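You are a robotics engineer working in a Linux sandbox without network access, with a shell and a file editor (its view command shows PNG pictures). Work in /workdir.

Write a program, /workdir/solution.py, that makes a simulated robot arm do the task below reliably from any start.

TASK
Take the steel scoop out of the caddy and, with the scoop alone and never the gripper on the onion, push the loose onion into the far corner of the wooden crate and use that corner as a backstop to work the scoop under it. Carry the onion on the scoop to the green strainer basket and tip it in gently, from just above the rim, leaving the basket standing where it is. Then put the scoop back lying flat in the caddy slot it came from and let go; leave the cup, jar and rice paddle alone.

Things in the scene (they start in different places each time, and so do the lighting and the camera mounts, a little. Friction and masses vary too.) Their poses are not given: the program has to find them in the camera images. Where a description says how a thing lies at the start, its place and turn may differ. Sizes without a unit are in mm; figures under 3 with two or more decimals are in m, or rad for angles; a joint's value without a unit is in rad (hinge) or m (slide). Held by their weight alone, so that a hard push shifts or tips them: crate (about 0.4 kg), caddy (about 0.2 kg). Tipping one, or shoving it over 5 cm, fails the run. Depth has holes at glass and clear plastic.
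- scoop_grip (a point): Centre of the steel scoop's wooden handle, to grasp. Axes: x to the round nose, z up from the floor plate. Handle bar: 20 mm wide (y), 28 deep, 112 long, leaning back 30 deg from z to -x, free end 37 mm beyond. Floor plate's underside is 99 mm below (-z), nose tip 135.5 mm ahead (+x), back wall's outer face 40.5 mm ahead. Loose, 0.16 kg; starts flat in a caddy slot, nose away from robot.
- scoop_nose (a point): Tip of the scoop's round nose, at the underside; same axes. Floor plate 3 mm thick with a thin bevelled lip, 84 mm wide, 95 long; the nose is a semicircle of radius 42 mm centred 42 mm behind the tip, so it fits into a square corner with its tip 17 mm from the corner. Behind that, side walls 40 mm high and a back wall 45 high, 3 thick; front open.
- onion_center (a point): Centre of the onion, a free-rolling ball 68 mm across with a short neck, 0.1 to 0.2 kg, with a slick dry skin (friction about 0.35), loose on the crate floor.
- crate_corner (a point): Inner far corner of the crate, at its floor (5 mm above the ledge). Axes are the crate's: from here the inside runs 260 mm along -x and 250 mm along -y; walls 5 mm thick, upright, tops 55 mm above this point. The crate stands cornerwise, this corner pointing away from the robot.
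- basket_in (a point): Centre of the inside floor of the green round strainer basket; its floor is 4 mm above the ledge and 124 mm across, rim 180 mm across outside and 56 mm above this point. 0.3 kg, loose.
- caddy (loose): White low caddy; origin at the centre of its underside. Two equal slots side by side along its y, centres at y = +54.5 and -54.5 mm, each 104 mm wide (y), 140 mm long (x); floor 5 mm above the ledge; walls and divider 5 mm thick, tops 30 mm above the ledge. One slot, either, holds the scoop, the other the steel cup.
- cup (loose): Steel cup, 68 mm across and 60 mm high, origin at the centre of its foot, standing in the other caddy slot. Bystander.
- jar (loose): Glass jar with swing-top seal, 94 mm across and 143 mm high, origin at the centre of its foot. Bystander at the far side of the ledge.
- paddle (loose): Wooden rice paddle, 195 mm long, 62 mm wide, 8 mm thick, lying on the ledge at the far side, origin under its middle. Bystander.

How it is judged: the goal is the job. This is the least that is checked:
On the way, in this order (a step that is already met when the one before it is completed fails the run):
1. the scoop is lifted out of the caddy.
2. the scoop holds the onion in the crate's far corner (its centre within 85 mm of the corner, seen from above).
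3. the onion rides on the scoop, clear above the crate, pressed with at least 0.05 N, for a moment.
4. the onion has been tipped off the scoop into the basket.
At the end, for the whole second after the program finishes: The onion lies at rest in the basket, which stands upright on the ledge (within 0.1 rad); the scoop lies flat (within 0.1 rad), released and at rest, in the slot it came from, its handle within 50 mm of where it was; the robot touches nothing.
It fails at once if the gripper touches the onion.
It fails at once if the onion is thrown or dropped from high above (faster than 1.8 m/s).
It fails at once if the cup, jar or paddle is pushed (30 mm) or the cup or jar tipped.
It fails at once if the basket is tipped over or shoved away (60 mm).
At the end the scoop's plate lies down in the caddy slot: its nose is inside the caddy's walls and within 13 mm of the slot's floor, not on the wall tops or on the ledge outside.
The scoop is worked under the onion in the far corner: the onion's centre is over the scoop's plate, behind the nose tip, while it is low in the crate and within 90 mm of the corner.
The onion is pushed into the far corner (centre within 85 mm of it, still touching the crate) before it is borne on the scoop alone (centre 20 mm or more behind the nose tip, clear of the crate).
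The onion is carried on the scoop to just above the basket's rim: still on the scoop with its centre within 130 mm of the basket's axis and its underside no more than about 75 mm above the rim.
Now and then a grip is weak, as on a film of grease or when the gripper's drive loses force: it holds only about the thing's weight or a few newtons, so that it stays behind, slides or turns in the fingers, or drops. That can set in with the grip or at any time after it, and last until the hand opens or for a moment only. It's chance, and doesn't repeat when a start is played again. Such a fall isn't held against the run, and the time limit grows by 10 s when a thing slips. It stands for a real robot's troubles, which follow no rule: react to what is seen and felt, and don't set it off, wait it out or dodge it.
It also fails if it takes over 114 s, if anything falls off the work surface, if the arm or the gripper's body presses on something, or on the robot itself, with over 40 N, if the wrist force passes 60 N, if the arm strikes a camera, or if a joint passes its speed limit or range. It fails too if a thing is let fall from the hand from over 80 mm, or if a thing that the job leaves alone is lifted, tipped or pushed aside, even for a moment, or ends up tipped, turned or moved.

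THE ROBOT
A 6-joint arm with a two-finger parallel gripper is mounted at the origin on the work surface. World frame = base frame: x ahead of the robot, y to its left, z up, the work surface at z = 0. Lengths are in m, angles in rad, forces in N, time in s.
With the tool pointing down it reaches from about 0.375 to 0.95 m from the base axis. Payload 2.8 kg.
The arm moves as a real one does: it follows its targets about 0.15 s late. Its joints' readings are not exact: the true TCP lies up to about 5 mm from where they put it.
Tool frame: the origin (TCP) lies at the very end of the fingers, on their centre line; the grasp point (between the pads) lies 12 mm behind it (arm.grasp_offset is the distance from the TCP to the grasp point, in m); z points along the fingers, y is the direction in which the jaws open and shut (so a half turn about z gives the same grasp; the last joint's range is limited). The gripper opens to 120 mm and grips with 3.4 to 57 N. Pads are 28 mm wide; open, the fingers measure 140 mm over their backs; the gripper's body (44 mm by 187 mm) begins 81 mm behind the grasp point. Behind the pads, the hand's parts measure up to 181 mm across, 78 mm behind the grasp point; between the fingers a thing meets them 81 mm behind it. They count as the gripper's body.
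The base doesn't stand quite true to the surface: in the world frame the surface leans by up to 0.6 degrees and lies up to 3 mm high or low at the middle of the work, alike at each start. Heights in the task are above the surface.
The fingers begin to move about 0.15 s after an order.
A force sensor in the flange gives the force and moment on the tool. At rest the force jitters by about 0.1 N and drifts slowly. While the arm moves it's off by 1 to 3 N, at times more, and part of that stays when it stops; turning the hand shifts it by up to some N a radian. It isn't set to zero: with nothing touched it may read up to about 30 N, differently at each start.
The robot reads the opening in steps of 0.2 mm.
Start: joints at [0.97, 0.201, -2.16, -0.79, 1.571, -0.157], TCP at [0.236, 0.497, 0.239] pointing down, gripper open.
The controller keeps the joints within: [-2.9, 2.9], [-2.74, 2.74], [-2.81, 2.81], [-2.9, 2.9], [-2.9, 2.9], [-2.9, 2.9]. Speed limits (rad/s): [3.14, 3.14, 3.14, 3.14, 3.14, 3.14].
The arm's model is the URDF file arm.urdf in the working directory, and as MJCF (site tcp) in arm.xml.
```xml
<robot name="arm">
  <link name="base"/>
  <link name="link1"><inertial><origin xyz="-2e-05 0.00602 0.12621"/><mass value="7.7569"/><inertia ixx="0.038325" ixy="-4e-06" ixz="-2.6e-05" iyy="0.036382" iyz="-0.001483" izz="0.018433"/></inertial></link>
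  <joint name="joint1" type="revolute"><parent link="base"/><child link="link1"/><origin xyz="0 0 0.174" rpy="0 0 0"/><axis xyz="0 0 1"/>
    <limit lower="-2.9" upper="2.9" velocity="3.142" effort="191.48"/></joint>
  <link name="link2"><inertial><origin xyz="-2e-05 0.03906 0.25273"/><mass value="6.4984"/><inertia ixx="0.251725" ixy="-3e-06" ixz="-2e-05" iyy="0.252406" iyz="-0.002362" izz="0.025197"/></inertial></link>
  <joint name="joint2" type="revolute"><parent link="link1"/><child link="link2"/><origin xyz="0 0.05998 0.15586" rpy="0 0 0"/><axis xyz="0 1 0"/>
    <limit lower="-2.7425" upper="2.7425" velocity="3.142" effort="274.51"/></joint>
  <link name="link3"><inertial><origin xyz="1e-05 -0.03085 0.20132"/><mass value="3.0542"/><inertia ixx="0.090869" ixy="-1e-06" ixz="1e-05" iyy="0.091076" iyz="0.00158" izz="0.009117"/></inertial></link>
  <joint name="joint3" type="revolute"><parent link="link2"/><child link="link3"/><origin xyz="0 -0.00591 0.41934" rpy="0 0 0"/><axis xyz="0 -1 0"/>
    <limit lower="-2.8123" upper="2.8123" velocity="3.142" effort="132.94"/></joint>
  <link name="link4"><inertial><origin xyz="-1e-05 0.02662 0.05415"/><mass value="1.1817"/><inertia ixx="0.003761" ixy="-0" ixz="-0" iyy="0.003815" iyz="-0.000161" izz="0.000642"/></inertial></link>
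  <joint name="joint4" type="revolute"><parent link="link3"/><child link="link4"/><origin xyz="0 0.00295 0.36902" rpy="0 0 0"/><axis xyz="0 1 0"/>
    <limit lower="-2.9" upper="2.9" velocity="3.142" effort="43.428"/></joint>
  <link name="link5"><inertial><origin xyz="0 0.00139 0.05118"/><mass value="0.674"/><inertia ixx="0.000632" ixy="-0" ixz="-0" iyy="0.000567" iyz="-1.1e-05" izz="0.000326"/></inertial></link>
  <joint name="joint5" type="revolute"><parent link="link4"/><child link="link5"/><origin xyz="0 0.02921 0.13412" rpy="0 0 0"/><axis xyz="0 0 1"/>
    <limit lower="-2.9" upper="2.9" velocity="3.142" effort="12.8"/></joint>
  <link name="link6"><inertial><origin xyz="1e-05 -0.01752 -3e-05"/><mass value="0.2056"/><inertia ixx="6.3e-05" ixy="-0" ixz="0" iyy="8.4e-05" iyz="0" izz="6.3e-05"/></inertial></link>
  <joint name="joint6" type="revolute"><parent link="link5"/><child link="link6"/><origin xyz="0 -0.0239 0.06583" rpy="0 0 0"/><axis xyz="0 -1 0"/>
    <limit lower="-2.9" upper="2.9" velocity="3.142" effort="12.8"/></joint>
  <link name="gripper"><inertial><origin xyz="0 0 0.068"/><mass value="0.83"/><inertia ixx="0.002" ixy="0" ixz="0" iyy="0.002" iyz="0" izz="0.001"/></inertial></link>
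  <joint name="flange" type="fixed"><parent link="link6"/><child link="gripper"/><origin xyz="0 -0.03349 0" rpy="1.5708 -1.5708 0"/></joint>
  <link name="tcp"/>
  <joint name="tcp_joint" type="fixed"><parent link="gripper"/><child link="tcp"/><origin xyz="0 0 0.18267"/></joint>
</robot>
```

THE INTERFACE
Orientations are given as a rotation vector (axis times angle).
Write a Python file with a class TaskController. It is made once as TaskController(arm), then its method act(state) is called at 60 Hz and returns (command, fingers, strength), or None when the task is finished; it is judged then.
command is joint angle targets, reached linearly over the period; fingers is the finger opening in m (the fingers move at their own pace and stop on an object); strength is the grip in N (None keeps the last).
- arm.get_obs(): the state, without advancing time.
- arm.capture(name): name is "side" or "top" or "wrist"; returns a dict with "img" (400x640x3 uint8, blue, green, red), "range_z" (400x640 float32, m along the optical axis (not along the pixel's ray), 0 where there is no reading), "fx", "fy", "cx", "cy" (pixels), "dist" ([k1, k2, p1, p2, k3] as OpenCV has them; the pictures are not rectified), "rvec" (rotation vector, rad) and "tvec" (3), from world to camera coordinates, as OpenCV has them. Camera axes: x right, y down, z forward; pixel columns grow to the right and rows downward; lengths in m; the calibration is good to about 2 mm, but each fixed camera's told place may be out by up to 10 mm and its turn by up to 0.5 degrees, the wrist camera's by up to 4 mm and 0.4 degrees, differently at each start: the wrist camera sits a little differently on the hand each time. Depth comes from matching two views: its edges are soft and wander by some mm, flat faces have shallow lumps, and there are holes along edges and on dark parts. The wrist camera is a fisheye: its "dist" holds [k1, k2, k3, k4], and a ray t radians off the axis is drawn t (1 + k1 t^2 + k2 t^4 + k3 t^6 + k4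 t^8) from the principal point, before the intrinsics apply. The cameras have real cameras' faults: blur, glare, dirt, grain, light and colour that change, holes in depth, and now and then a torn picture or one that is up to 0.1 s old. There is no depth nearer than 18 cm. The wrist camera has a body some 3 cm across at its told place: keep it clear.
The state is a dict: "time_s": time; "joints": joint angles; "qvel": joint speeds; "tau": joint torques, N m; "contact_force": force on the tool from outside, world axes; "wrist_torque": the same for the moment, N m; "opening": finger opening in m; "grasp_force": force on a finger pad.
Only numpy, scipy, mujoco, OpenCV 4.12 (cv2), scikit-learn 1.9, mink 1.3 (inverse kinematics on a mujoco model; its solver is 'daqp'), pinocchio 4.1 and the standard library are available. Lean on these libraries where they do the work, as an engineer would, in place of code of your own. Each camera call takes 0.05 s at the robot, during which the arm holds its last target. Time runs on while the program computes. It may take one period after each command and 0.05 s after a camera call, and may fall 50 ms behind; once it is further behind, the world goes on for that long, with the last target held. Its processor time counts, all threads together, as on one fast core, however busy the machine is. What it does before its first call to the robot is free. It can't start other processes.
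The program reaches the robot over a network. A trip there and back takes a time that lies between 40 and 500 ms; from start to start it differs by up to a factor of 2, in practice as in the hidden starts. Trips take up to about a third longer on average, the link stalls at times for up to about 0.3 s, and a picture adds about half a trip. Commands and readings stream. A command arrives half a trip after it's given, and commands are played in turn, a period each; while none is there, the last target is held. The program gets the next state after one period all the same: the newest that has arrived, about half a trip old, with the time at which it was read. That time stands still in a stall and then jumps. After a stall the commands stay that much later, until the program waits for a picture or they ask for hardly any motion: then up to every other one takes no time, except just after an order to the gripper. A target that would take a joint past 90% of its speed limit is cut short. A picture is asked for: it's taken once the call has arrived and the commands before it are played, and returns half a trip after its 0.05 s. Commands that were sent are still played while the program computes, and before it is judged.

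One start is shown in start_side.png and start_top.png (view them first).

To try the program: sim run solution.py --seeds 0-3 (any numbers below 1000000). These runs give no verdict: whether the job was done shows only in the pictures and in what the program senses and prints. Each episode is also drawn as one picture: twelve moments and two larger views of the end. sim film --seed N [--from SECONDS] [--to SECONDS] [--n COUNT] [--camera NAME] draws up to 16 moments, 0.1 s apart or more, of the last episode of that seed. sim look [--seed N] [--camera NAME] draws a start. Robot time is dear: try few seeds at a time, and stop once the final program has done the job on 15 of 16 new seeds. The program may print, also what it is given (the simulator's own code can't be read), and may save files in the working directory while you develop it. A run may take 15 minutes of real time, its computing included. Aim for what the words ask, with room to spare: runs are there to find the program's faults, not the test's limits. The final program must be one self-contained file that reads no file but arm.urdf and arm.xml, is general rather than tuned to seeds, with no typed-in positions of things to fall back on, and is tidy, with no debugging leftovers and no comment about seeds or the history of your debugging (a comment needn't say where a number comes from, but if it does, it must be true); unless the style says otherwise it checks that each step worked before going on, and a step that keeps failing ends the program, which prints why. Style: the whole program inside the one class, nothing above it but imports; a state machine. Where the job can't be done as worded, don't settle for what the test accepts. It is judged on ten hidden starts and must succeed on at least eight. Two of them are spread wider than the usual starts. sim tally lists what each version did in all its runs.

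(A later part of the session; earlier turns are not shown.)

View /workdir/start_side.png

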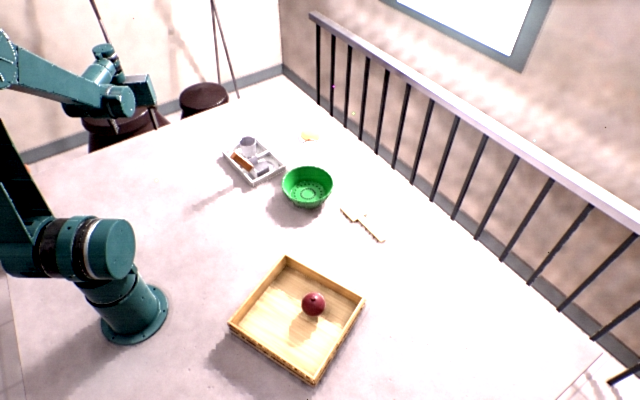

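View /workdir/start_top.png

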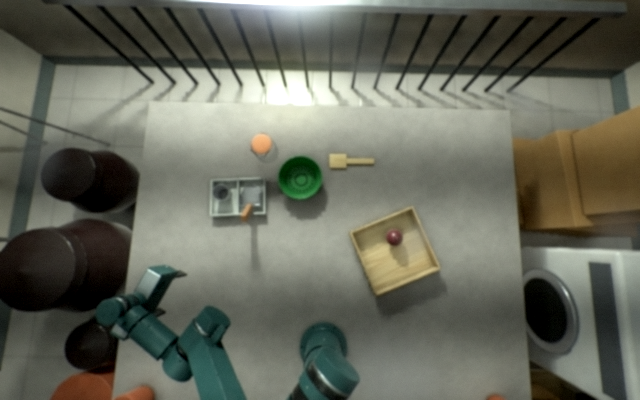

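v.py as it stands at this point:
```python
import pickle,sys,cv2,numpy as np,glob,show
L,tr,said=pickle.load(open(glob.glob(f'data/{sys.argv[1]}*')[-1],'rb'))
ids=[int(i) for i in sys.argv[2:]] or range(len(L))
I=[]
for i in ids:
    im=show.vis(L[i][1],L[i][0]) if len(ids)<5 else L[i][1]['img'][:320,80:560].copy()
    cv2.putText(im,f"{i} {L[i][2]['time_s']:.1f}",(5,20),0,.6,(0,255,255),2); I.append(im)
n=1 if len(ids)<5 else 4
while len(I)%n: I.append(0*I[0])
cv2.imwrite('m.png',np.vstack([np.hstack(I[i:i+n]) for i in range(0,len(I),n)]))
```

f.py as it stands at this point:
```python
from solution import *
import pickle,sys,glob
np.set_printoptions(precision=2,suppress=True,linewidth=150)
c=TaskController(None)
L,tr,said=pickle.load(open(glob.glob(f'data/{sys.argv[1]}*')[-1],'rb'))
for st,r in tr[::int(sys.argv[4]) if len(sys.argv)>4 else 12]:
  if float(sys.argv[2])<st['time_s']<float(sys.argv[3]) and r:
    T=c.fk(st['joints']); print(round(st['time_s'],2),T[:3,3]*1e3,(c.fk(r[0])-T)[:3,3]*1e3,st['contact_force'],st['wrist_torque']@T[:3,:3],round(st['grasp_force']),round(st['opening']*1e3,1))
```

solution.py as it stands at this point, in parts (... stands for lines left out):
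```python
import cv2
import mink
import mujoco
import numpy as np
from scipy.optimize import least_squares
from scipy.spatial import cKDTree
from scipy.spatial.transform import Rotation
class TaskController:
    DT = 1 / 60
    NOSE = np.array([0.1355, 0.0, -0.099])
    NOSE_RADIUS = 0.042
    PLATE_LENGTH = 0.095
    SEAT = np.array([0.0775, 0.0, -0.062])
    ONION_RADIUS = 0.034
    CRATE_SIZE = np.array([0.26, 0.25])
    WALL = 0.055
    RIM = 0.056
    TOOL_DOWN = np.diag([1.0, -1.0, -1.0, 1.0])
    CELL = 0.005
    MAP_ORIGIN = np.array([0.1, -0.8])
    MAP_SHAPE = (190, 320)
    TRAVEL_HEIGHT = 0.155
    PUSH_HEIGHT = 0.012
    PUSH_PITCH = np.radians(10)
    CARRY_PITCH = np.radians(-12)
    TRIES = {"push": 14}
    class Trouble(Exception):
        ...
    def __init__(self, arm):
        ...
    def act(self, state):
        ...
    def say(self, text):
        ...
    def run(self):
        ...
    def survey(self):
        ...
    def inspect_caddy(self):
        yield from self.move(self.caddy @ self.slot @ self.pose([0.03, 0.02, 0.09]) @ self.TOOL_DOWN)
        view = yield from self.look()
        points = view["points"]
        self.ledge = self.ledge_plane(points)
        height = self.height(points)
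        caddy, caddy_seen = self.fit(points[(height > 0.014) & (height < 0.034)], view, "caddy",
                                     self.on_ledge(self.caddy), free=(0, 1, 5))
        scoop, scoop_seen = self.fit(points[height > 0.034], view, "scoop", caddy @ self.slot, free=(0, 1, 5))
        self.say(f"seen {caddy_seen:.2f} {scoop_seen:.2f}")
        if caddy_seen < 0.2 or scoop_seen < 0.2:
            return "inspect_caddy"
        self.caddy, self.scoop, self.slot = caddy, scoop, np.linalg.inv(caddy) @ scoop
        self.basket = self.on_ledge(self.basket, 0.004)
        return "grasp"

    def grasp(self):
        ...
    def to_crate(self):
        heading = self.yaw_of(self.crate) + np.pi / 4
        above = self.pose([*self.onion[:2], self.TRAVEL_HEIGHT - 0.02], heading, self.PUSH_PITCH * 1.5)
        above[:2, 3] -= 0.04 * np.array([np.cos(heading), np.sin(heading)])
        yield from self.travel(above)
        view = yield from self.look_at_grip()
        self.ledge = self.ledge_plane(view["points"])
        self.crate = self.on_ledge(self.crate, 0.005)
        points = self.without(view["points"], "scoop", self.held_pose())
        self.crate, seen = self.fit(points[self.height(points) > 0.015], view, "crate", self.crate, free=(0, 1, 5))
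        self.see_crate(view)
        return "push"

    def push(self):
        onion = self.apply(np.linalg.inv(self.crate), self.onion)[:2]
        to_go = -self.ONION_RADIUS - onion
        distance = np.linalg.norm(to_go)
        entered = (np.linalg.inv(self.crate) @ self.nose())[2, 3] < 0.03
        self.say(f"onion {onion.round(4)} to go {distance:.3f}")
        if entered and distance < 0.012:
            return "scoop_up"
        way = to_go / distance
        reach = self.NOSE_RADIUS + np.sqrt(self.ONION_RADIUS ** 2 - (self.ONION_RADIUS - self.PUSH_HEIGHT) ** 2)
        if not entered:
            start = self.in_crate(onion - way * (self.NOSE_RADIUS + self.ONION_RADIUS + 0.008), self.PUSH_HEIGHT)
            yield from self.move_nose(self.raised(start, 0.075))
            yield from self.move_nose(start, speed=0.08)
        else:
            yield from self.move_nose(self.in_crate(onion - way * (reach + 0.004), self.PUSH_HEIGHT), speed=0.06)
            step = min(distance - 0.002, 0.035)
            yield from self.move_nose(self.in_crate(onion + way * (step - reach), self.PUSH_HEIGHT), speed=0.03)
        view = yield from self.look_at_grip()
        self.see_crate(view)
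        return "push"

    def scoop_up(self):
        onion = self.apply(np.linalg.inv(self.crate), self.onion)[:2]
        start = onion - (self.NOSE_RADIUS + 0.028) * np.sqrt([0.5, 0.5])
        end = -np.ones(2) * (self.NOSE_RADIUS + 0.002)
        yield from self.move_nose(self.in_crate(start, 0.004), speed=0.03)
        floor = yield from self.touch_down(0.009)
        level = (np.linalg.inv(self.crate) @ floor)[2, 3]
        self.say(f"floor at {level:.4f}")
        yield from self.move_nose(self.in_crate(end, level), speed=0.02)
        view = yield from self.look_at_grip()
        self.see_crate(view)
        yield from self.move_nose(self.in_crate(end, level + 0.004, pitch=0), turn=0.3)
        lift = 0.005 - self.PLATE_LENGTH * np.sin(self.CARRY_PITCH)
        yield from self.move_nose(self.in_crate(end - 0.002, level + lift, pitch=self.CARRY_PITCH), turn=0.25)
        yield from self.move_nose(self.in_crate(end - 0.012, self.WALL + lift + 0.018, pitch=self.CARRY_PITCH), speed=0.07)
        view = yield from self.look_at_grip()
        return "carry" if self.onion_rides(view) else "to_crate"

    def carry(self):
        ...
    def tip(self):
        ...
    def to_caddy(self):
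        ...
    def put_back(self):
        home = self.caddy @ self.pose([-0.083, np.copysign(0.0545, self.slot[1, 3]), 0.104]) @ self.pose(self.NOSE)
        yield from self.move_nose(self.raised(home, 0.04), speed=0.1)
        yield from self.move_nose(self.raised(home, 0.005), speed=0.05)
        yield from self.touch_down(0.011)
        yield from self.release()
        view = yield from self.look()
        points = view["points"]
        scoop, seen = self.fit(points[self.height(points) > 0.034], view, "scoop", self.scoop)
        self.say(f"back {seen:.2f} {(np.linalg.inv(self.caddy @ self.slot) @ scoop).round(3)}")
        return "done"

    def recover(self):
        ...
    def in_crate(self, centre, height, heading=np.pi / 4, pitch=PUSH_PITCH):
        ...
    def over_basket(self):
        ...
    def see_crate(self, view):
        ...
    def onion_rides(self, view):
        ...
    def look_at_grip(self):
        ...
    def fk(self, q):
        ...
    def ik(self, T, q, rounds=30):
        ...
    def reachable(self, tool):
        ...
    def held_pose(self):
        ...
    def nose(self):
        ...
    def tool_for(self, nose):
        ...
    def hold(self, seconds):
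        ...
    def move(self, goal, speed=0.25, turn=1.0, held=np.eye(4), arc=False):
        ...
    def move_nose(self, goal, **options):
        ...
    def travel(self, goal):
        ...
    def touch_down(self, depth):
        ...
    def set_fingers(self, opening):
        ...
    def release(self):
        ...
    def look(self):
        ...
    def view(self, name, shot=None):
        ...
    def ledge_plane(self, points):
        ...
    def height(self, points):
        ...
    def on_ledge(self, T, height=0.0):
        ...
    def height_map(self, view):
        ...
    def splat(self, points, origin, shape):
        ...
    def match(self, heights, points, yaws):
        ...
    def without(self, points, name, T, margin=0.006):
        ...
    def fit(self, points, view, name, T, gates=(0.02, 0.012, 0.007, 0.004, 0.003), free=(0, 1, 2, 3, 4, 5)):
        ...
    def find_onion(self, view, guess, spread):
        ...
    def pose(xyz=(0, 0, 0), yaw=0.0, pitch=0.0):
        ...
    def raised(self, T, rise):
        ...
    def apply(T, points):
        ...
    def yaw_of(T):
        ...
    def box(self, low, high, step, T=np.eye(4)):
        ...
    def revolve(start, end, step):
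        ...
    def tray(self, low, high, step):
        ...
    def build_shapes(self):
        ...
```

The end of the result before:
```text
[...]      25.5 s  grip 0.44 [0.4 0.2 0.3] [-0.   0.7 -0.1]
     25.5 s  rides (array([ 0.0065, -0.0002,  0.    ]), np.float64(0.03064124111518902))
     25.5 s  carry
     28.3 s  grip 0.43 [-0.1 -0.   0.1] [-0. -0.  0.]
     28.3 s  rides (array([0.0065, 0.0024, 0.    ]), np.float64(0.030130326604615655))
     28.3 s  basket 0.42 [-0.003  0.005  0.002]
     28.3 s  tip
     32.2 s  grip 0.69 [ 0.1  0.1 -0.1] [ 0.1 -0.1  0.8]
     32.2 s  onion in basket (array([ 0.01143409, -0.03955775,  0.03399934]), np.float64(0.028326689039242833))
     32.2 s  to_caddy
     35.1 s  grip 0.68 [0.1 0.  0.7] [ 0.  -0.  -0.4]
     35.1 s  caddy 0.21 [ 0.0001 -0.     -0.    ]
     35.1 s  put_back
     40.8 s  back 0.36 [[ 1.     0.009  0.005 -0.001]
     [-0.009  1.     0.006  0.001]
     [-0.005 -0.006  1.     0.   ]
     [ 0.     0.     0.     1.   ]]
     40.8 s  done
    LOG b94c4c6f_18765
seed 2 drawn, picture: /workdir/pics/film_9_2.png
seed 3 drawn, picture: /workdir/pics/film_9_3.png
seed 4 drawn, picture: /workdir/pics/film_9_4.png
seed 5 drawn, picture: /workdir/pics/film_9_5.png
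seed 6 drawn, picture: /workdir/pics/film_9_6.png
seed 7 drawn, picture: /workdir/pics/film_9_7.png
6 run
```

```bash
cd /workdir; python v.py 50da 5 6 7 8 9 10 11 12; python f.py 50da 19 25 8; python f.py 118c 19 23 8;python f.py b94c 18 23 8
```

View /workdir/m.png

```text
19.11 [ 418.62 -319.71  113.68] [ 0.1  -0.06 -0.98] [ 5.7  -1.74 -1.43] [-0.    0.21 -0.01] 57 19.8
19.24 [ 418.7  -319.8   113.23] [ 0.02  0.03 -1.07] [ 5.66 -1.8  -1.03] [-0.01  0.21 -0.01] 57 19.8
19.38 [ 418.7  -319.8   112.73] [ 0.02  0.04 -1.09] [ 5.52 -1.77 -0.98] [-0.02  0.21 -0.01] 57 19.8
19.51 [ 418.69 -319.79  112.21] [ 0.03  0.03 -1.11] [ 5.75 -2.14 -1.23] [-0.01  0.21 -0.01] 57 19.8
19.64 [ 418.68 -319.8   111.67] [ 0.04  0.03 -1.1 ] [ 5.52 -1.91 -0.87] [-0.02  0.21 -0.01] 57 19.8
19.77 [ 418.7  -319.81  111.16] [ 0.02  0.04 -1.13] [ 5.74 -2.08 -1.02] [-0.02  0.21 -0.01] 57 19.8
19.91 [ 418.7  -319.82  110.62] [ 0.02  0.06 -1.12] [ 5.66 -1.61 -1.08] [-0.01  0.21 -0.01] 57 19.8
20.04 [ 418.86 -319.96  110.28] [-0.14  0.2  -1.31] [ 5.36 -1.61 -0.23] [ 0.    0.21 -0.01] 57 19.8
20.18 [ 419.06 -320.13  109.97] [-0.35  0.37  0.88] [ 5.07 -1.37  0.87] [ 0.02  0.22 -0.03] 57 19.8
20.31 [ 419.18 -320.22  109.79] [-0.47  0.46  1.06] [ 4.85 -1.59  1.62] [ 0.01  0.31 -0.02] 57 19.8
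20.44 [ 419.18 -320.24  109.79] [-0.19  0.39  1.06] [ 4.85 -1.35  1.56] [ 0.01  0.27 -0.02] 57 19.8
20.57 [ 419.17 -320.22  109.79] [0.76 0.07 1.06] [ 4.95 -1.54  1.49] [ 0.    0.28 -0.03] 57 19.8
20.71 [ 419.12 -319.99  109.72] [ 2.35 -0.66  1.12] [ 5.67 -2.62  1.85] [-0.21  0.58  0.07] 57 19.8
20.84 [ 419.03 -319.46  109.59] [ 4.5  -1.86  1.25] [ 5.39 -2.94  3.4 ] [-0.36  0.66  0.14] 57 19.8
20.98 [ 419.6  -319.35  109.83] [ 6.46 -2.79  1.  ] [ 4.12 -1.8   4.43] [-0.21  0.27  0.07] 57 19.8
21.11 [ 422.05 -319.54  110.59] [ 6.93 -3.56  0.24] [ 4.93 -1.52 -0.47] [-0.02  0.21 -0.01] 57 19.8
21.24 [ 425.56 -321.36  112.2 ] [ 6.65 -2.78 -1.39] [ 5.34 -1.37 -0.74] [-0.03  0.24 -0.01] 57 19.8
21.38 [ 428.4  -322.58  111.5 ] [ 7.28 -2.69 -0.7 ] [ 5.2  -1.87 -1.4 ] [-0.02  0.2  -0.01] 57 19.8
21.51 [ 431.77 -323.75  111.04] [ 7.56 -2.71 -0.25] [ 5.48 -1.35 -1.19] [-0.02  0.21 -0.  ] 57 19.8
21.64 [ 434.85 -324.89  110.6 ] [ 8.23 -2.79  0.18] [ 4.42 -1.23 -1.08] [ 0.01 -0.08 -0.01] 57 19.8
21.77 [ 438.11 -326.35  110.56] [ 8.75 -2.56  0.21] [ 2.81 -0.66  0.5 ] [-0.03 -0.51  0.01] 57 19.8
21.91 [ 442.22 -327.41  110.5 ] [ 8.39 -2.72  0.26] [ 3.23 -0.58 -0.37] [ 0.01 -0.46 -0.01] 57 19.8
22.04 [ 446.13 -328.58  110.48] [ 8.1  -2.72  0.27] [ 3.57 -0.73 -0.82] [ 0.01 -0.44 -0.02] 57 19.8
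22.18 [ 449.97 -329.81  110.5 ] [ 7.71 -2.62  0.24] [ 3.34 -1.11 -0.72] [ 0.01 -0.43 -0.02] 57 19.8
22.31 [ 453.65 -330.99  110.5 ] [ 7.22 -2.48  0.23] [ 3.25 -0.55 -0.9 ] [ 0.02 -0.42 -0.02] 57 19.8
22.44 [ 457.11 -332.1   110.48] [ 6.63 -2.3   0.24] [ 3.39 -0.86 -1.32] [ 0.02 -0.42 -0.01] 57 19.8
22.57 [ 460.35 -333.17  110.5 ] [ 5.87 -2.03  0.21] [ 3.48 -1.12 -1.54] [ 0.01 -0.41 -0.01] 57 19.8
22.71 [ 463.26 -334.12  110.51] [ 4.96 -1.74  0.2 ] [ 3.59 -0.94 -1.42] [ 0.02 -0.39 -0.01] 57 19.8
22.84 [ 465.78 -334.94  110.51] [ 3.91 -1.39  0.19] [ 3.96 -0.85 -2.22] [ 0.02 -0.39 -0.02] 57 19.8
22.98 [ 467.83 -335.62  110.52] [ 2.72 -0.99  0.18] [ 4.04 -0.79 -1.93] [ 0.01 -0.38 -0.01] 57 19.8
23.11 [ 469.35 -336.13  110.54] [ 1.4  -0.54  0.16] [ 3.87 -1.02 -2.35] [ 0.01 -0.38 -0.02] 57 19.8
23.24 [ 470.3  -336.43  110.57] [ 0.45 -0.24  0.13] [ 4.08 -0.71 -2.67] [ 0.02 -0.36 -0.02] 57 19.8
23.38 [ 470.58 -336.55  110.56] [ 0.17 -0.13  0.13] [ 4.26 -1.01 -2.57] [ 0.02 -0.37 -0.02] 57 19.8
23.82 [ 470.7  -336.61  110.62] [-0.44  0.02 -0.79] [ 4.29 -0.75 -2.94] [ 0.02 -0.37 -0.01] 57 19.8
23.95 [ 470.71 -336.62  110.63] [-2.58  0.39 -4.96] [ 4.06 -0.93 -2.8 ] [ 0.01 -0.37 -0.02] 57 19.8
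24.08 [ 472.58 -337.16  111.05] [ -6.94   1.34 -11.25] [ 4.84 -1.53 -3.92] [-0.15 -0.39  0.03] 57 19.8
24.22 [ 473.7  -335.53  108.28] [ -9.84  -0.04 -13.74] [ 5.07 -1.33 -2.83] [ 0.06 -0.28 -0.05] 57 19.8
24.35 [ 470.46 -334.22  101.48] [-7.17 -1.26 -8.87] [ 5.06 -0.58 -3.77] [ 0.11 -0.54 -0.05] 57 19.8
24.48 [ 468.   -333.97   95.8 ] [-6.34 -0.99 -3.81] [ 4.31 -1.35 -3.22] [ 0.04 -0.6  -0.03] 57 19.8
24.62 [ 466.86 -333.95   93.35] [-8.6   0.08 -2.78] [ 4.7  -1.17 -3.58] [-0.02 -0.74 -0.01] 57 19.8
24.75 [ 465.55 -334.7    93.57] [-11.36   2.15  -4.98] [ 5.03 -1.86 -3.12] [-0.09 -0.61  0.02] 57 19.8
24.88 [ 462.51 -334.03   92.24] [-12.14   2.71  -5.83] [ 4.76 -1.59 -3.09] [-0.05 -0.68  0.01] 57 19.8
19.11 [ 477.87 -227.24  108.41] [-1.5   0.91  0.86] [ -2.2   -4.61 -15.89] [ 0.3   0.15 -0.04] 57 19.8
19.24 [ 477.62 -227.13  107.96] [-1.25  0.81  1.3 ] [ -3.64  -4.57 -12.5 ] [ 0.3   0.1  -0.03] 57 19.8
19.38 [ 477.66 -227.14  107.81] [-1.08  0.76  1.45] [ -3.28  -4.39 -12.27] [ 0.29  0.16 -0.04] 57 19.8
19.51 [ 477.6  -227.08  107.76] [-0.09  0.47  1.51] [ -2.81  -4.67 -12.29] [ 0.23  0.38 -0.01] 57 19.8
19.64 [ 477.21 -226.72  107.93] [ 1.89 -0.28  1.33] [ -1.28  -5.51 -13.62] [0.15 0.83 0.03] 57 19.8
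19.77 [ 476.69 -226.32  108.21] [ 4.57 -1.21  1.05] [ -1.07  -5.51 -13.69] [0.18 0.79 0.01] 57 19.8
19.91 [ 476.57 -225.92  108.2 ] [ 7.34 -2.26  1.06] [ -1.13  -6.51 -13.08] [-0.03  0.93  0.1 ] 57 19.8
20.04 [ 476.99 -225.95  108.49] [ 9.99 -2.99  0.77] [ -4.39  -5.38 -10.66] [0.06 0.09 0.05] 57 19.8
20.18 [ 479.01 -225.96  109.18] [11.35 -3.8   0.08] [ -2.87  -5.07 -16.05] [ 0.24  0.12 -0.01] 57 19.8
20.31 [ 482.82 -227.26  109.97] [11.17 -3.39 -0.71] [ -2.11  -5.21 -17.56] [ 0.27  0.14 -0.04] 57 19.8
20.44 [ 486.55 -228.59  109.54] [11.23 -3.   -0.29] [ -2.28  -4.92 -17.57] [ 0.29  0.13 -0.04] 57 19.8
20.57 [ 490.03 -229.74  109.15] [11.62 -2.79  0.1 ] [ -3.61  -4.47 -17.08] [ 0.33 -0.21 -0.04] 57 19.8
20.71 [ 493.41 -231.11  109.09] [12.09 -2.37  0.16] [ -5.23  -4.23 -15.04] [ 0.22 -0.69 -0.01] 57 19.8
20.84 [ 497.9  -231.68  109.01] [11.38 -2.72  0.24] [ -4.41  -4.87 -16.61] [ 0.26 -0.39 -0.02] 57 19.8
20.98 [ 502.03 -232.48  108.98] [10.85 -2.81  0.26] [ -3.51  -4.55 -17.12] [ 0.29 -0.27 -0.03] 57 19.8
21.11 [ 505.87 -233.41  108.97] [10.35 -2.7   0.27] [ -3.71  -4.21 -17.36] [ 0.29 -0.26 -0.04] 57 19.8
21.24 [ 509.61 -234.35  109.  ] [ 9.63 -2.5   0.25] [ -3.95  -4.22 -17.8 ] [ 0.3  -0.24 -0.03] 57 19.8
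21.38 [ 513.16 -235.25  109.01] [ 8.68 -2.23  0.23] [ -3.46  -4.29 -18.18] [ 0.3  -0.24 -0.03] 57 19.8
21.51 [ 516.46 -236.05  109.01] [ 7.47 -1.94  0.22] [ -3.31  -4.64 -18.29] [ 0.29 -0.23 -0.03] 57 19.8
21.64 [ 519.41 -236.81  109.04] [ 6.03 -1.56  0.2 ] [ -3.31  -4.79 -18.49] [ 0.29 -0.21 -0.04] 57 19.8
21.77 [ 521.93 -237.44  109.03] [ 4.36 -1.14  0.2 ] [ -3.42  -4.83 -18.65] [ 0.29 -0.2  -0.04] 57 19.8
21.91 [ 523.93 -237.92  109.04] [ 2.51 -0.69  0.19] [ -3.15  -5.14 -19.02] [ 0.29 -0.2  -0.04] 57 19.8
22.04 [ 525.36 -238.28  109.07] [ 1.08 -0.33  0.17] [ -3.11  -5.1  -19.48] [ 0.29 -0.2  -0.03] 57 19.8
22.18 [ 526.09 -238.47  109.08] [ 0.34 -0.14  0.15] [ -2.79  -4.93 -19.08] [ 0.29 -0.19 -0.03] 57 19.8
22.75 [ 526.36 -238.56  109.15] [-1.39  0.34 -1.27] [ -2.92  -4.81 -19.65] [ 0.3  -0.21 -0.04] 57 19.8
22.88 [ 526.37 -238.55  109.16] [-6.31  1.63 -6.19] [ -2.87  -4.95 -19.71] [ 0.3  -0.21 -0.04] 57 19.8
18.04 [ 422.21 -193.24  111.93] [-0.59  0.4  -1.63] [  2.89 -13.51  -0.3 ] [-0.28  0.25  0.17] 56 19.8
18.18 [ 422.33 -193.32  111.47] [-0.72  0.48 -1.71] [  2.83 -13.09  -0.44] [-0.28  0.26  0.16] 56 19.8
18.31 [ 422.49 -193.43  111.04] [-0.87  0.59 -1.81] [  3.06 -13.53  -0.33] [-0.28  0.27  0.16] 56 19.8
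18.44 [ 422.59 -193.48  110.56] [-0.97  0.64 -1.86] [  2.92 -13.41  -0.3 ] [-0.28  0.26  0.17] 56 19.8
18.57 [ 422.72 -193.59  110.11] [-1.11  0.75 -1.94] [  2.72 -13.41  -0.35] [-0.29  0.25  0.17] 56 19.8
18.71 [ 422.86 -193.67  109.65] [-1.24  0.83 -2.02] [  2.71 -13.33  -0.05] [-0.29  0.26  0.17] 56 19.8
18.84 [ 422.7  -193.6   109.13] [-1.09  0.77  0.7 ] [  2.99 -13.48   0.96] [-0.36  0.39  0.2 ] 57 19.8
18.98 [ 422.5  -193.59  108.65] [-0.9   0.75  1.17] [  1.76 -13.35   3.16] [-0.35  0.24  0.2 ] 57 19.8
19.11 [ 422.52 -193.59  108.44] [-0.89  0.75  1.39] [  2.11 -13.72   3.86] [-0.35  0.3   0.21] 57 19.8
19.24 [ 422.51 -193.58  108.44] [-0.3   0.62  1.39] [  2.2 -13.6   4.2] [-0.38  0.33  0.21] 57 19.8
19.38 [ 422.09 -193.06  108.54] [ 1.4  -0.18  1.28] [  3.69 -13.83   2.73] [-0.42  0.75  0.24] 57 19.8
19.51 [ 421.65 -192.72  108.82] [ 3.75 -0.93  0.99] [  3.75 -13.5    2.07] [-0.37  0.73  0.21] 57 19.8
19.64 [ 421.33 -192.59  108.71] [ 6.52 -1.59  1.09] [  3.15 -14.13   2.85] [-0.43  0.84  0.23] 57 19.8
19.77 [ 421.74 -192.9   108.92] [ 9.01 -1.9   0.88] [  1.   -12.78   4.58] [-0.21  0.2   0.14] 57 19.8
19.91 [ 424.33 -194.6   110.11] [ 9.68 -0.9  -0.32] [  2.82 -13.2   -0.6 ] [-0.27  0.25  0.16] 57 19.8
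20.04 [ 428.44 -195.92  111.18] [ 9.12 -0.35 -1.41] [  2.89 -13.72  -0.49] [-0.32  0.26  0.18] 56 19.8
20.18 [ 431.78 -195.97  110.35] [ 9.54 -1.1  -0.59] [  3.1  -13.19  -0.22] [-0.29  0.25  0.17] 56 19.8
20.31 [ 435.24 -196.47  109.88] [ 9.93 -1.44 -0.13] [  1.27 -12.63   0.95] [-0.25 -0.14  0.15] 56 19.8
20.44 [ 438.95 -197.19  109.76] [10.13 -1.55 -0.03] [ -0.33 -12.72   2.29] [-0.24 -0.41  0.15] 57 19.8
20.57 [ 443.31 -197.76  109.72] [ 9.6  -1.81 -0.01] [  1.4  -13.57   0.9 ] [-0.29 -0.08  0.18] 56 19.8
20.71 [ 447.36 -198.43  109.67] [ 9.27 -1.94  0.03] [  1.08 -13.35   0.38] [-0.28 -0.02  0.17] 56 19.8
20.84 [ 451.24 -199.2   109.64] [ 8.87 -1.92  0.05] [  1.88 -12.95   0.79] [-0.27 -0.01  0.16] 56 19.8
20.98 [ 455.   -199.99  109.62] [ 8.29 -1.81  0.06] [  1.76 -13.18   0.66] [-0.28 -0.01  0.17] 56 19.8
21.11 [ 458.57 -200.75  109.61] [ 7.51 -1.65  0.06] [  1.58 -12.78   0.6 ] [-0.28 -0.    0.17] 56 19.8
21.24 [ 461.87 -201.45  109.59] [ 6.53 -1.45  0.07] [  1.81 -13.2    0.47] [-0.28  0.01  0.17] 56 19.8
21.38 [ 464.82 -202.07  109.57] [ 5.35 -1.21  0.08] [  1.67 -12.8    0.12] [-0.28  0.01  0.16] 56 19.8
21.51 [ 467.34 -202.65  109.58] [ 3.94 -0.88  0.07] [  1.65 -13.07   0.25] [-0.28  0.03  0.16] 56 19.8
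21.64 [ 469.33 -203.07  109.58] [ 2.34 -0.54  0.07] [  1.72 -12.95  -0.19] [-0.28  0.03  0.16] 56 19.8
21.77 [ 470.7  -203.36  109.57] [ 0.97 -0.24  0.08] [  1.84 -13.16  -0.2 ] [-0.27  0.03  0.17] 56 19.8
21.91 [ 471.42 -203.53  109.58] [ 0.26 -0.07  0.07] [  2.07 -12.91  -0.34] [-0.27  0.04  0.16] 56 19.8
22.39 [ 471.63 -203.56  109.62] [-0.36  0.04 -0.33] [  1.71 -13.03  -0.22] [-0.26  0.01  0.16] 56 19.8
22.52 [ 471.64 -203.58  109.62] [-4.39  0.9  -4.07] [  1.9  -13.19  -0.32] [-0.26  0.03  0.17] 56 19.8
22.66 [ 471.71 -203.5   109.62] [-10.22   2.03 -10.09] [  1.8  -13.19  -0.73] [-0.33 -0.    0.2 ] 56 19.8
22.79 [ 472.49 -202.64  108.59] [-15.78   2.17 -14.64] [  2.37 -13.63  -1.2 ] [-0.54 -0.13  0.28] 56 19.8
22.93 [ 467.91 -200.96  103.12] [-12.86   0.83 -11.28] [  2.31 -13.8   -1.02] [-0.51 -0.09  0.24] 56 19.8
```

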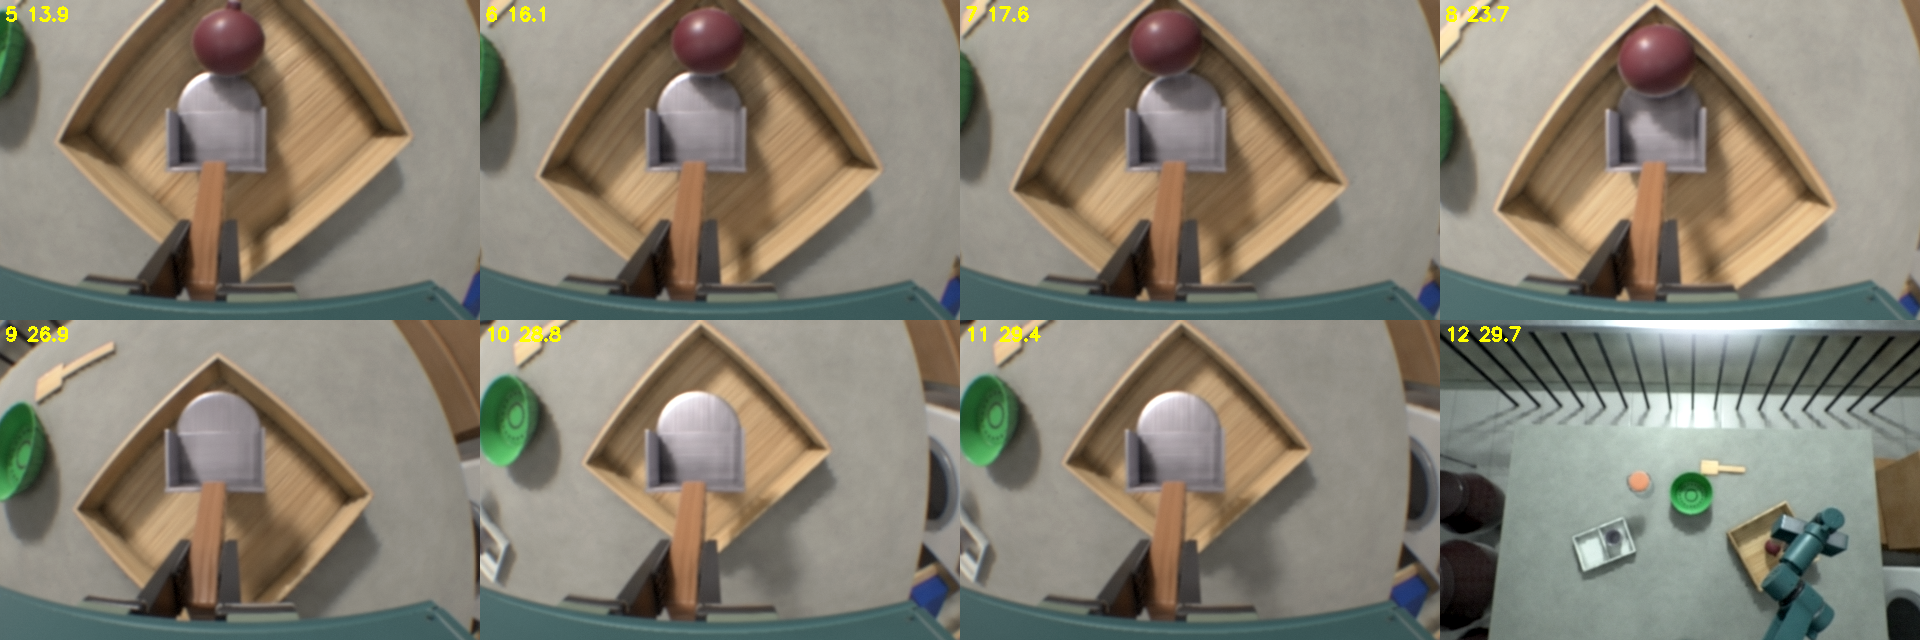

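```bash
cd /workdir; python - <<'E'
s=open('solution.py').read()
s=s.replace("self.in_crate(start, 0.004), speed=0.03)","self.in_crate(start, 0.004, pitch=np.radians(2)), speed=0.03,turn=.3)")
s=s.replace("self.in_crate(end, level), speed=0.02)","self.in_crate(end, level, pitch=np.radians(2)), speed=0.02)")
s=s.replace("""        view = yield from self.look_at_grip()
        self.see_crate(view)
        yield from self.move_nose(self.in_crate(end, level + 0.004""","""        view = yield from self.look()
        self.see_crate(view)
        yield from self.move_nose(self.in_crate(end, level + 0.004""")
open('solution.py','w').write(s)
E
cat solution.py tail.py > dev.py; sim run dev.py --seeds 3 > out.txt; grep -vE "^ +#|radius|  push$" out.txt | cut -c1-150 | tail -32; python f.py $(grep LOG out.txt | awk '{print $2}') 19 25 8
```

```text
     13.9 s  crate 0.49 [ 0.0001  0.0001 -0.0001]
     13.9 s  onion [-0.0755 -0.0687] to go 0.054
     16.0 s  grip 0.65 [ 0.  -0.4  0.1] [0.  0.  0.4]
     16.0 s  crate 0.48 [-0.0002 -0.0001 -0.0001]
     16.0 s  onion [-0.0432 -0.0463] to go 0.015
     17.6 s  grip 0.68 [-0.   0.2  0.1] [ 0.   0.1 -0.2]
     17.6 s  crate 0.48 [ 0.      0.0002 -0.    ]
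     17.6 s  onion [-0.034  -0.0323] to go 0.002
     17.6 s  scoop_up
     20.3 s  floor at 0.0005
     23.6 s  crate 0.37 [0.0019 0.0011 0.0001]
     26.3 s  grip 0.43 [ 0.1  0.2 -0.3] [-0.1  0.1 -0.1]
     26.3 s  rides (array([ 0.0057, -0.0019,  0.    ]), np.float64(0.031050787318653825))
     26.3 s  carry
     29.4 s  grip 0.44 [-0.  -0.   0.2] [ 0.1 -0.1 -0.2]
     29.4 s  rides (array([0.0063, 0.0049, 0.    ]), np.float64(0.0306427743779627))
     29.4 s  basket 0.41 [0.    0.01  0.006]
     29.4 s  tip
     33.4 s  grip 0.70 [-0.   0.6 -0.5] [-0.1  0.   0.5]
     33.4 s  onion in basket (array([-0.00548842, -0.03792132,  0.03399847]), np.float64(0.027723866662877673))
     33.4 s  to_caddy
     36.3 s  grip 0.70 [ 0.2 -0.4  1.1] [-0.  -0.  -0.1]
     36.3 s  caddy 0.21 [-0.0002 -0.0004  0.0001]
     36.3 s  put_back
     41.9 s  back 0.36 [[ 0.999  0.043  0.002 -0.002]
     [-0.043  0.999  0.002  0.004]
     [-0.002 -0.002  1.    -0.   ]
     [ 0.     0.     0.     1.   ]]
     41.9 s  done
    LOG 50dab20f_18852
seed 3 drawn, picture: /workdir/pics/film_10_3.png
1 run
19.08 [ 405.57 -315.4    96.72] [-0.11  0.12 -1.19] [ 5.72 -1.72 -1.11] [-0.01  0.03 -0.01] 57 19.8
19.22 [ 405.51 -315.36   96.15] [-0.05  0.08 -1.15] [ 5.49 -1.57 -1.16] [-0.01  0.02 -0.  ] 57 19.8
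19.35 [ 405.47 -315.35   95.6 ] [-0.01  0.06 -1.14] [ 5.42 -1.75 -0.92] [-0.01  0.02 -0.01] 57 19.8
19.48 [ 405.46 -315.31   95.05] [-0.    0.03 -1.12] [ 5.6  -1.83 -1.02] [-0.01  0.03 -0.02] 57 19.8
19.62 [ 405.46 -315.3    94.52] [ 0.    0.01 -1.12] [ 5.56 -1.71 -0.92] [-0.01  0.02 -0.01] 57 19.8
19.75 [ 405.46 -315.3    93.99] [-0.    0.01 -1.13] [ 5.63 -1.62 -0.84] [-0.01  0.03 -0.01] 57 19.8
19.88 [ 405.45 -315.3    93.46] [ 0.01  0.01 -1.12] [ 5.77 -1.64 -1.02] [-0.01  0.03 -0.01] 57 19.8
20.02 [ 405.62 -315.41   93.09] [-0.16  0.13 -1.29] [ 5.64 -1.25 -0.08] [ 0.01  0.07 -0.02] 57 19.8
20.15 [ 405.82 -315.58   92.79] [-0.36  0.3   0.91] [ 4.93 -1.56  0.83] [ 0.02  0.13 -0.02] 57 19.8
20.28 [ 405.96 -315.64   92.67] [-0.5   0.36  1.03] [ 5.49 -1.55  1.02] [ 0.01  0.19 -0.02] 57 19.8
20.42 [ 405.94 -315.64   92.66] [-0.13  0.24  1.04] [ 5.28 -1.59  0.81] [-0.01  0.22 -0.01] 57 19.8
20.55 [ 405.95 -315.65   92.66] [ 0.9  -0.08  1.05] [ 5.2  -1.53  1.33] [-0.01  0.22 -0.02] 57 19.8
20.68 [ 405.73 -315.39   92.55] [ 2.73 -0.87  1.14] [ 5.78 -2.25  1.62] [-0.12  0.52  0.03] 57 19.8
20.82 [ 405.5  -315.11   92.63] [ 5.11 -1.85  1.06] [ 5.92 -2.2   2.56] [-0.17  0.63  0.05] 57 19.8
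20.95 [ 405.71 -315.36   92.62] [ 7.51 -2.44  1.06] [ 4.28 -0.88  4.92] [ 0.05  0.29 -0.04] 57 19.8
21.08 [ 407.74 -317.16   93.29] [ 8.46 -1.61  0.39] [ 4.57 -1.6   0.57] [ 0.    0.11 -0.03] 57 19.8
21.22 [ 411.35 -318.1    94.59] [ 8.14 -1.74 -0.92] [ 5.33 -1.31 -1.26] [-0.    0.   -0.01] 57 19.8
21.35 [ 415.62 -319.43   95.4 ] [ 7.39 -1.55 -1.73] [ 5.27 -1.65 -1.32] [-0.02  0.03 -0.01] 57 19.8
21.48 [ 418.85 -319.9    94.34] [ 7.86 -2.28 -0.68] [ 5.71 -1.49 -1.48] [-0.01  0.01 -0.01] 57 19.8
21.62 [ 422.31 -320.88   93.79] [ 8.17 -2.52 -0.14] [ 4.9  -1.89 -1.73] [-0.01 -0.07 -0.01] 57 19.8
21.75 [ 425.48 -322.     93.44] [ 8.8  -2.64  0.2 ] [ 2.65 -0.55  0.64] [ 0.03 -0.54 -0.03] 57 19.8
21.88 [ 429.53 -323.23   93.41] [ 8.49 -2.61  0.22] [ 4.28 -0.65 -0.53] [ 0.07 -0.4  -0.04] 57 19.8
22.02 [ 433.56 -324.48   93.41] [ 8.08 -2.54  0.21] [ 4.34 -1.07 -1.89] [-0.01 -0.29 -0.  ] 57 19.8
22.15 [ 437.48 -325.58   93.4 ] [ 7.57 -2.55  0.21] [ 4.97 -1.81 -2.26] [-0.01 -0.21 -0.  ] 57 19.8
22.28 [ 441.12 -326.74   93.39] [ 7.08 -2.41  0.22] [ 4.93 -1.07 -2.05] [-0.01 -0.2  -0.02] 57 19.8
22.42 [ 444.52 -327.85   93.4 ] [ 6.48 -2.21  0.2 ] [ 4.76 -1.49 -2.2 ] [-0.01 -0.21 -0.01] 57 19.8
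22.55 [ 447.68 -328.88   93.4 ] [ 5.7  -1.95  0.2 ] [ 5.33 -1.81 -2.59] [-0.01 -0.21 -0.01] 57 19.8
22.68 [ 450.54 -329.81   93.43] [ 4.74 -1.64  0.16] [ 5.03 -1.76 -2.54] [-0.01 -0.21 -0.01] 57 19.8
22.82 [ 452.95 -330.6    93.43] [ 3.67 -1.28  0.16] [ 5.17 -1.54 -3.08] [-0.01 -0.22 -0.01] 57 19.8
22.95 [ 454.9  -331.27   93.44] [ 2.42 -0.84  0.14] [ 5.49 -1.56 -2.72] [-0.   -0.21 -0.01] 57 19.8
23.08 [ 456.3  -331.73   93.46] [ 1.11 -0.42  0.13] [ 5.53 -1.47 -3.19] [-0.   -0.2  -0.01] 57 19.8
23.22 [ 457.13 -332.03   93.55] [ 0.28 -0.11  0.04] [ 5.59 -1.44 -3.24] [-0.   -0.2  -0.01] 57 19.8
23.35 [ 457.31 -332.08   93.54] [ 0.1  -0.06  0.05] [ 5.44 -1.43 -3.26] [-0.01 -0.22 -0.01] 57 19.8
23.73 [ 457.39 -332.13   93.58] [-1.11  0.79 -0.42] [ 5.58 -1.27 -3.  ] [-0.01 -0.2  -0.01] 57 19.8
23.87 [ 457.52 -332.03   93.59] [-2.08  1.06 -0.77] [ 5.36 -1.4  -2.98] [-0.06 -0.26 -0.  ] 57 19.8
24.0 [ 459.86 -331.59   94.51] [-7.08  1.41 -2.73] [ 4.81 -2.16 -2.72] [-0.3  -0.37  0.09] 57 19.8
24.13 [ 458.19 -329.93   93.37] [-9.29  0.92 -3.32] [ 5.22 -1.66 -3.3 ] [-0.1  -0.36  0.01] 57 19.8
24.27 [ 455.82 -329.66   92.71] [-11.     1.87  -4.79] [ 5.76 -1.38 -3.07] [-0.04 -0.3   0.  ] 57 19.8
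24.4 [ 452.35 -328.73   91.02] [-10.95   1.97  -5.21] [ 5.74 -1.73 -2.87] [ 0.   -0.32 -0.02] 57 19.8
24.53 [ 448.31 -327.72   88.73] [-9.09  1.62 -4.44] [ 5.92 -1.72 -2.55] [-0.   -0.38 -0.  ] 57 19.8
24.67 [ 444.52 -326.65   86.18] [-5.9   0.73 -2.08] [ 6.12 -1.82 -2.72] [ 0.01 -0.47 -0.01] 57 19.8
24.8 [ 441.9  -326.07   84.33] [-4.13  0.35  4.31] [ 5.38 -1.74 -2.98] [-0.01 -0.56 -0.01] 57 19.8
24.93 [ 440.5  -325.7    84.23] [-4.47  0.39 13.63] [ 5.76 -1.58 -3.09] [ 0.01 -0.57 -0.01] 57 19.8
```

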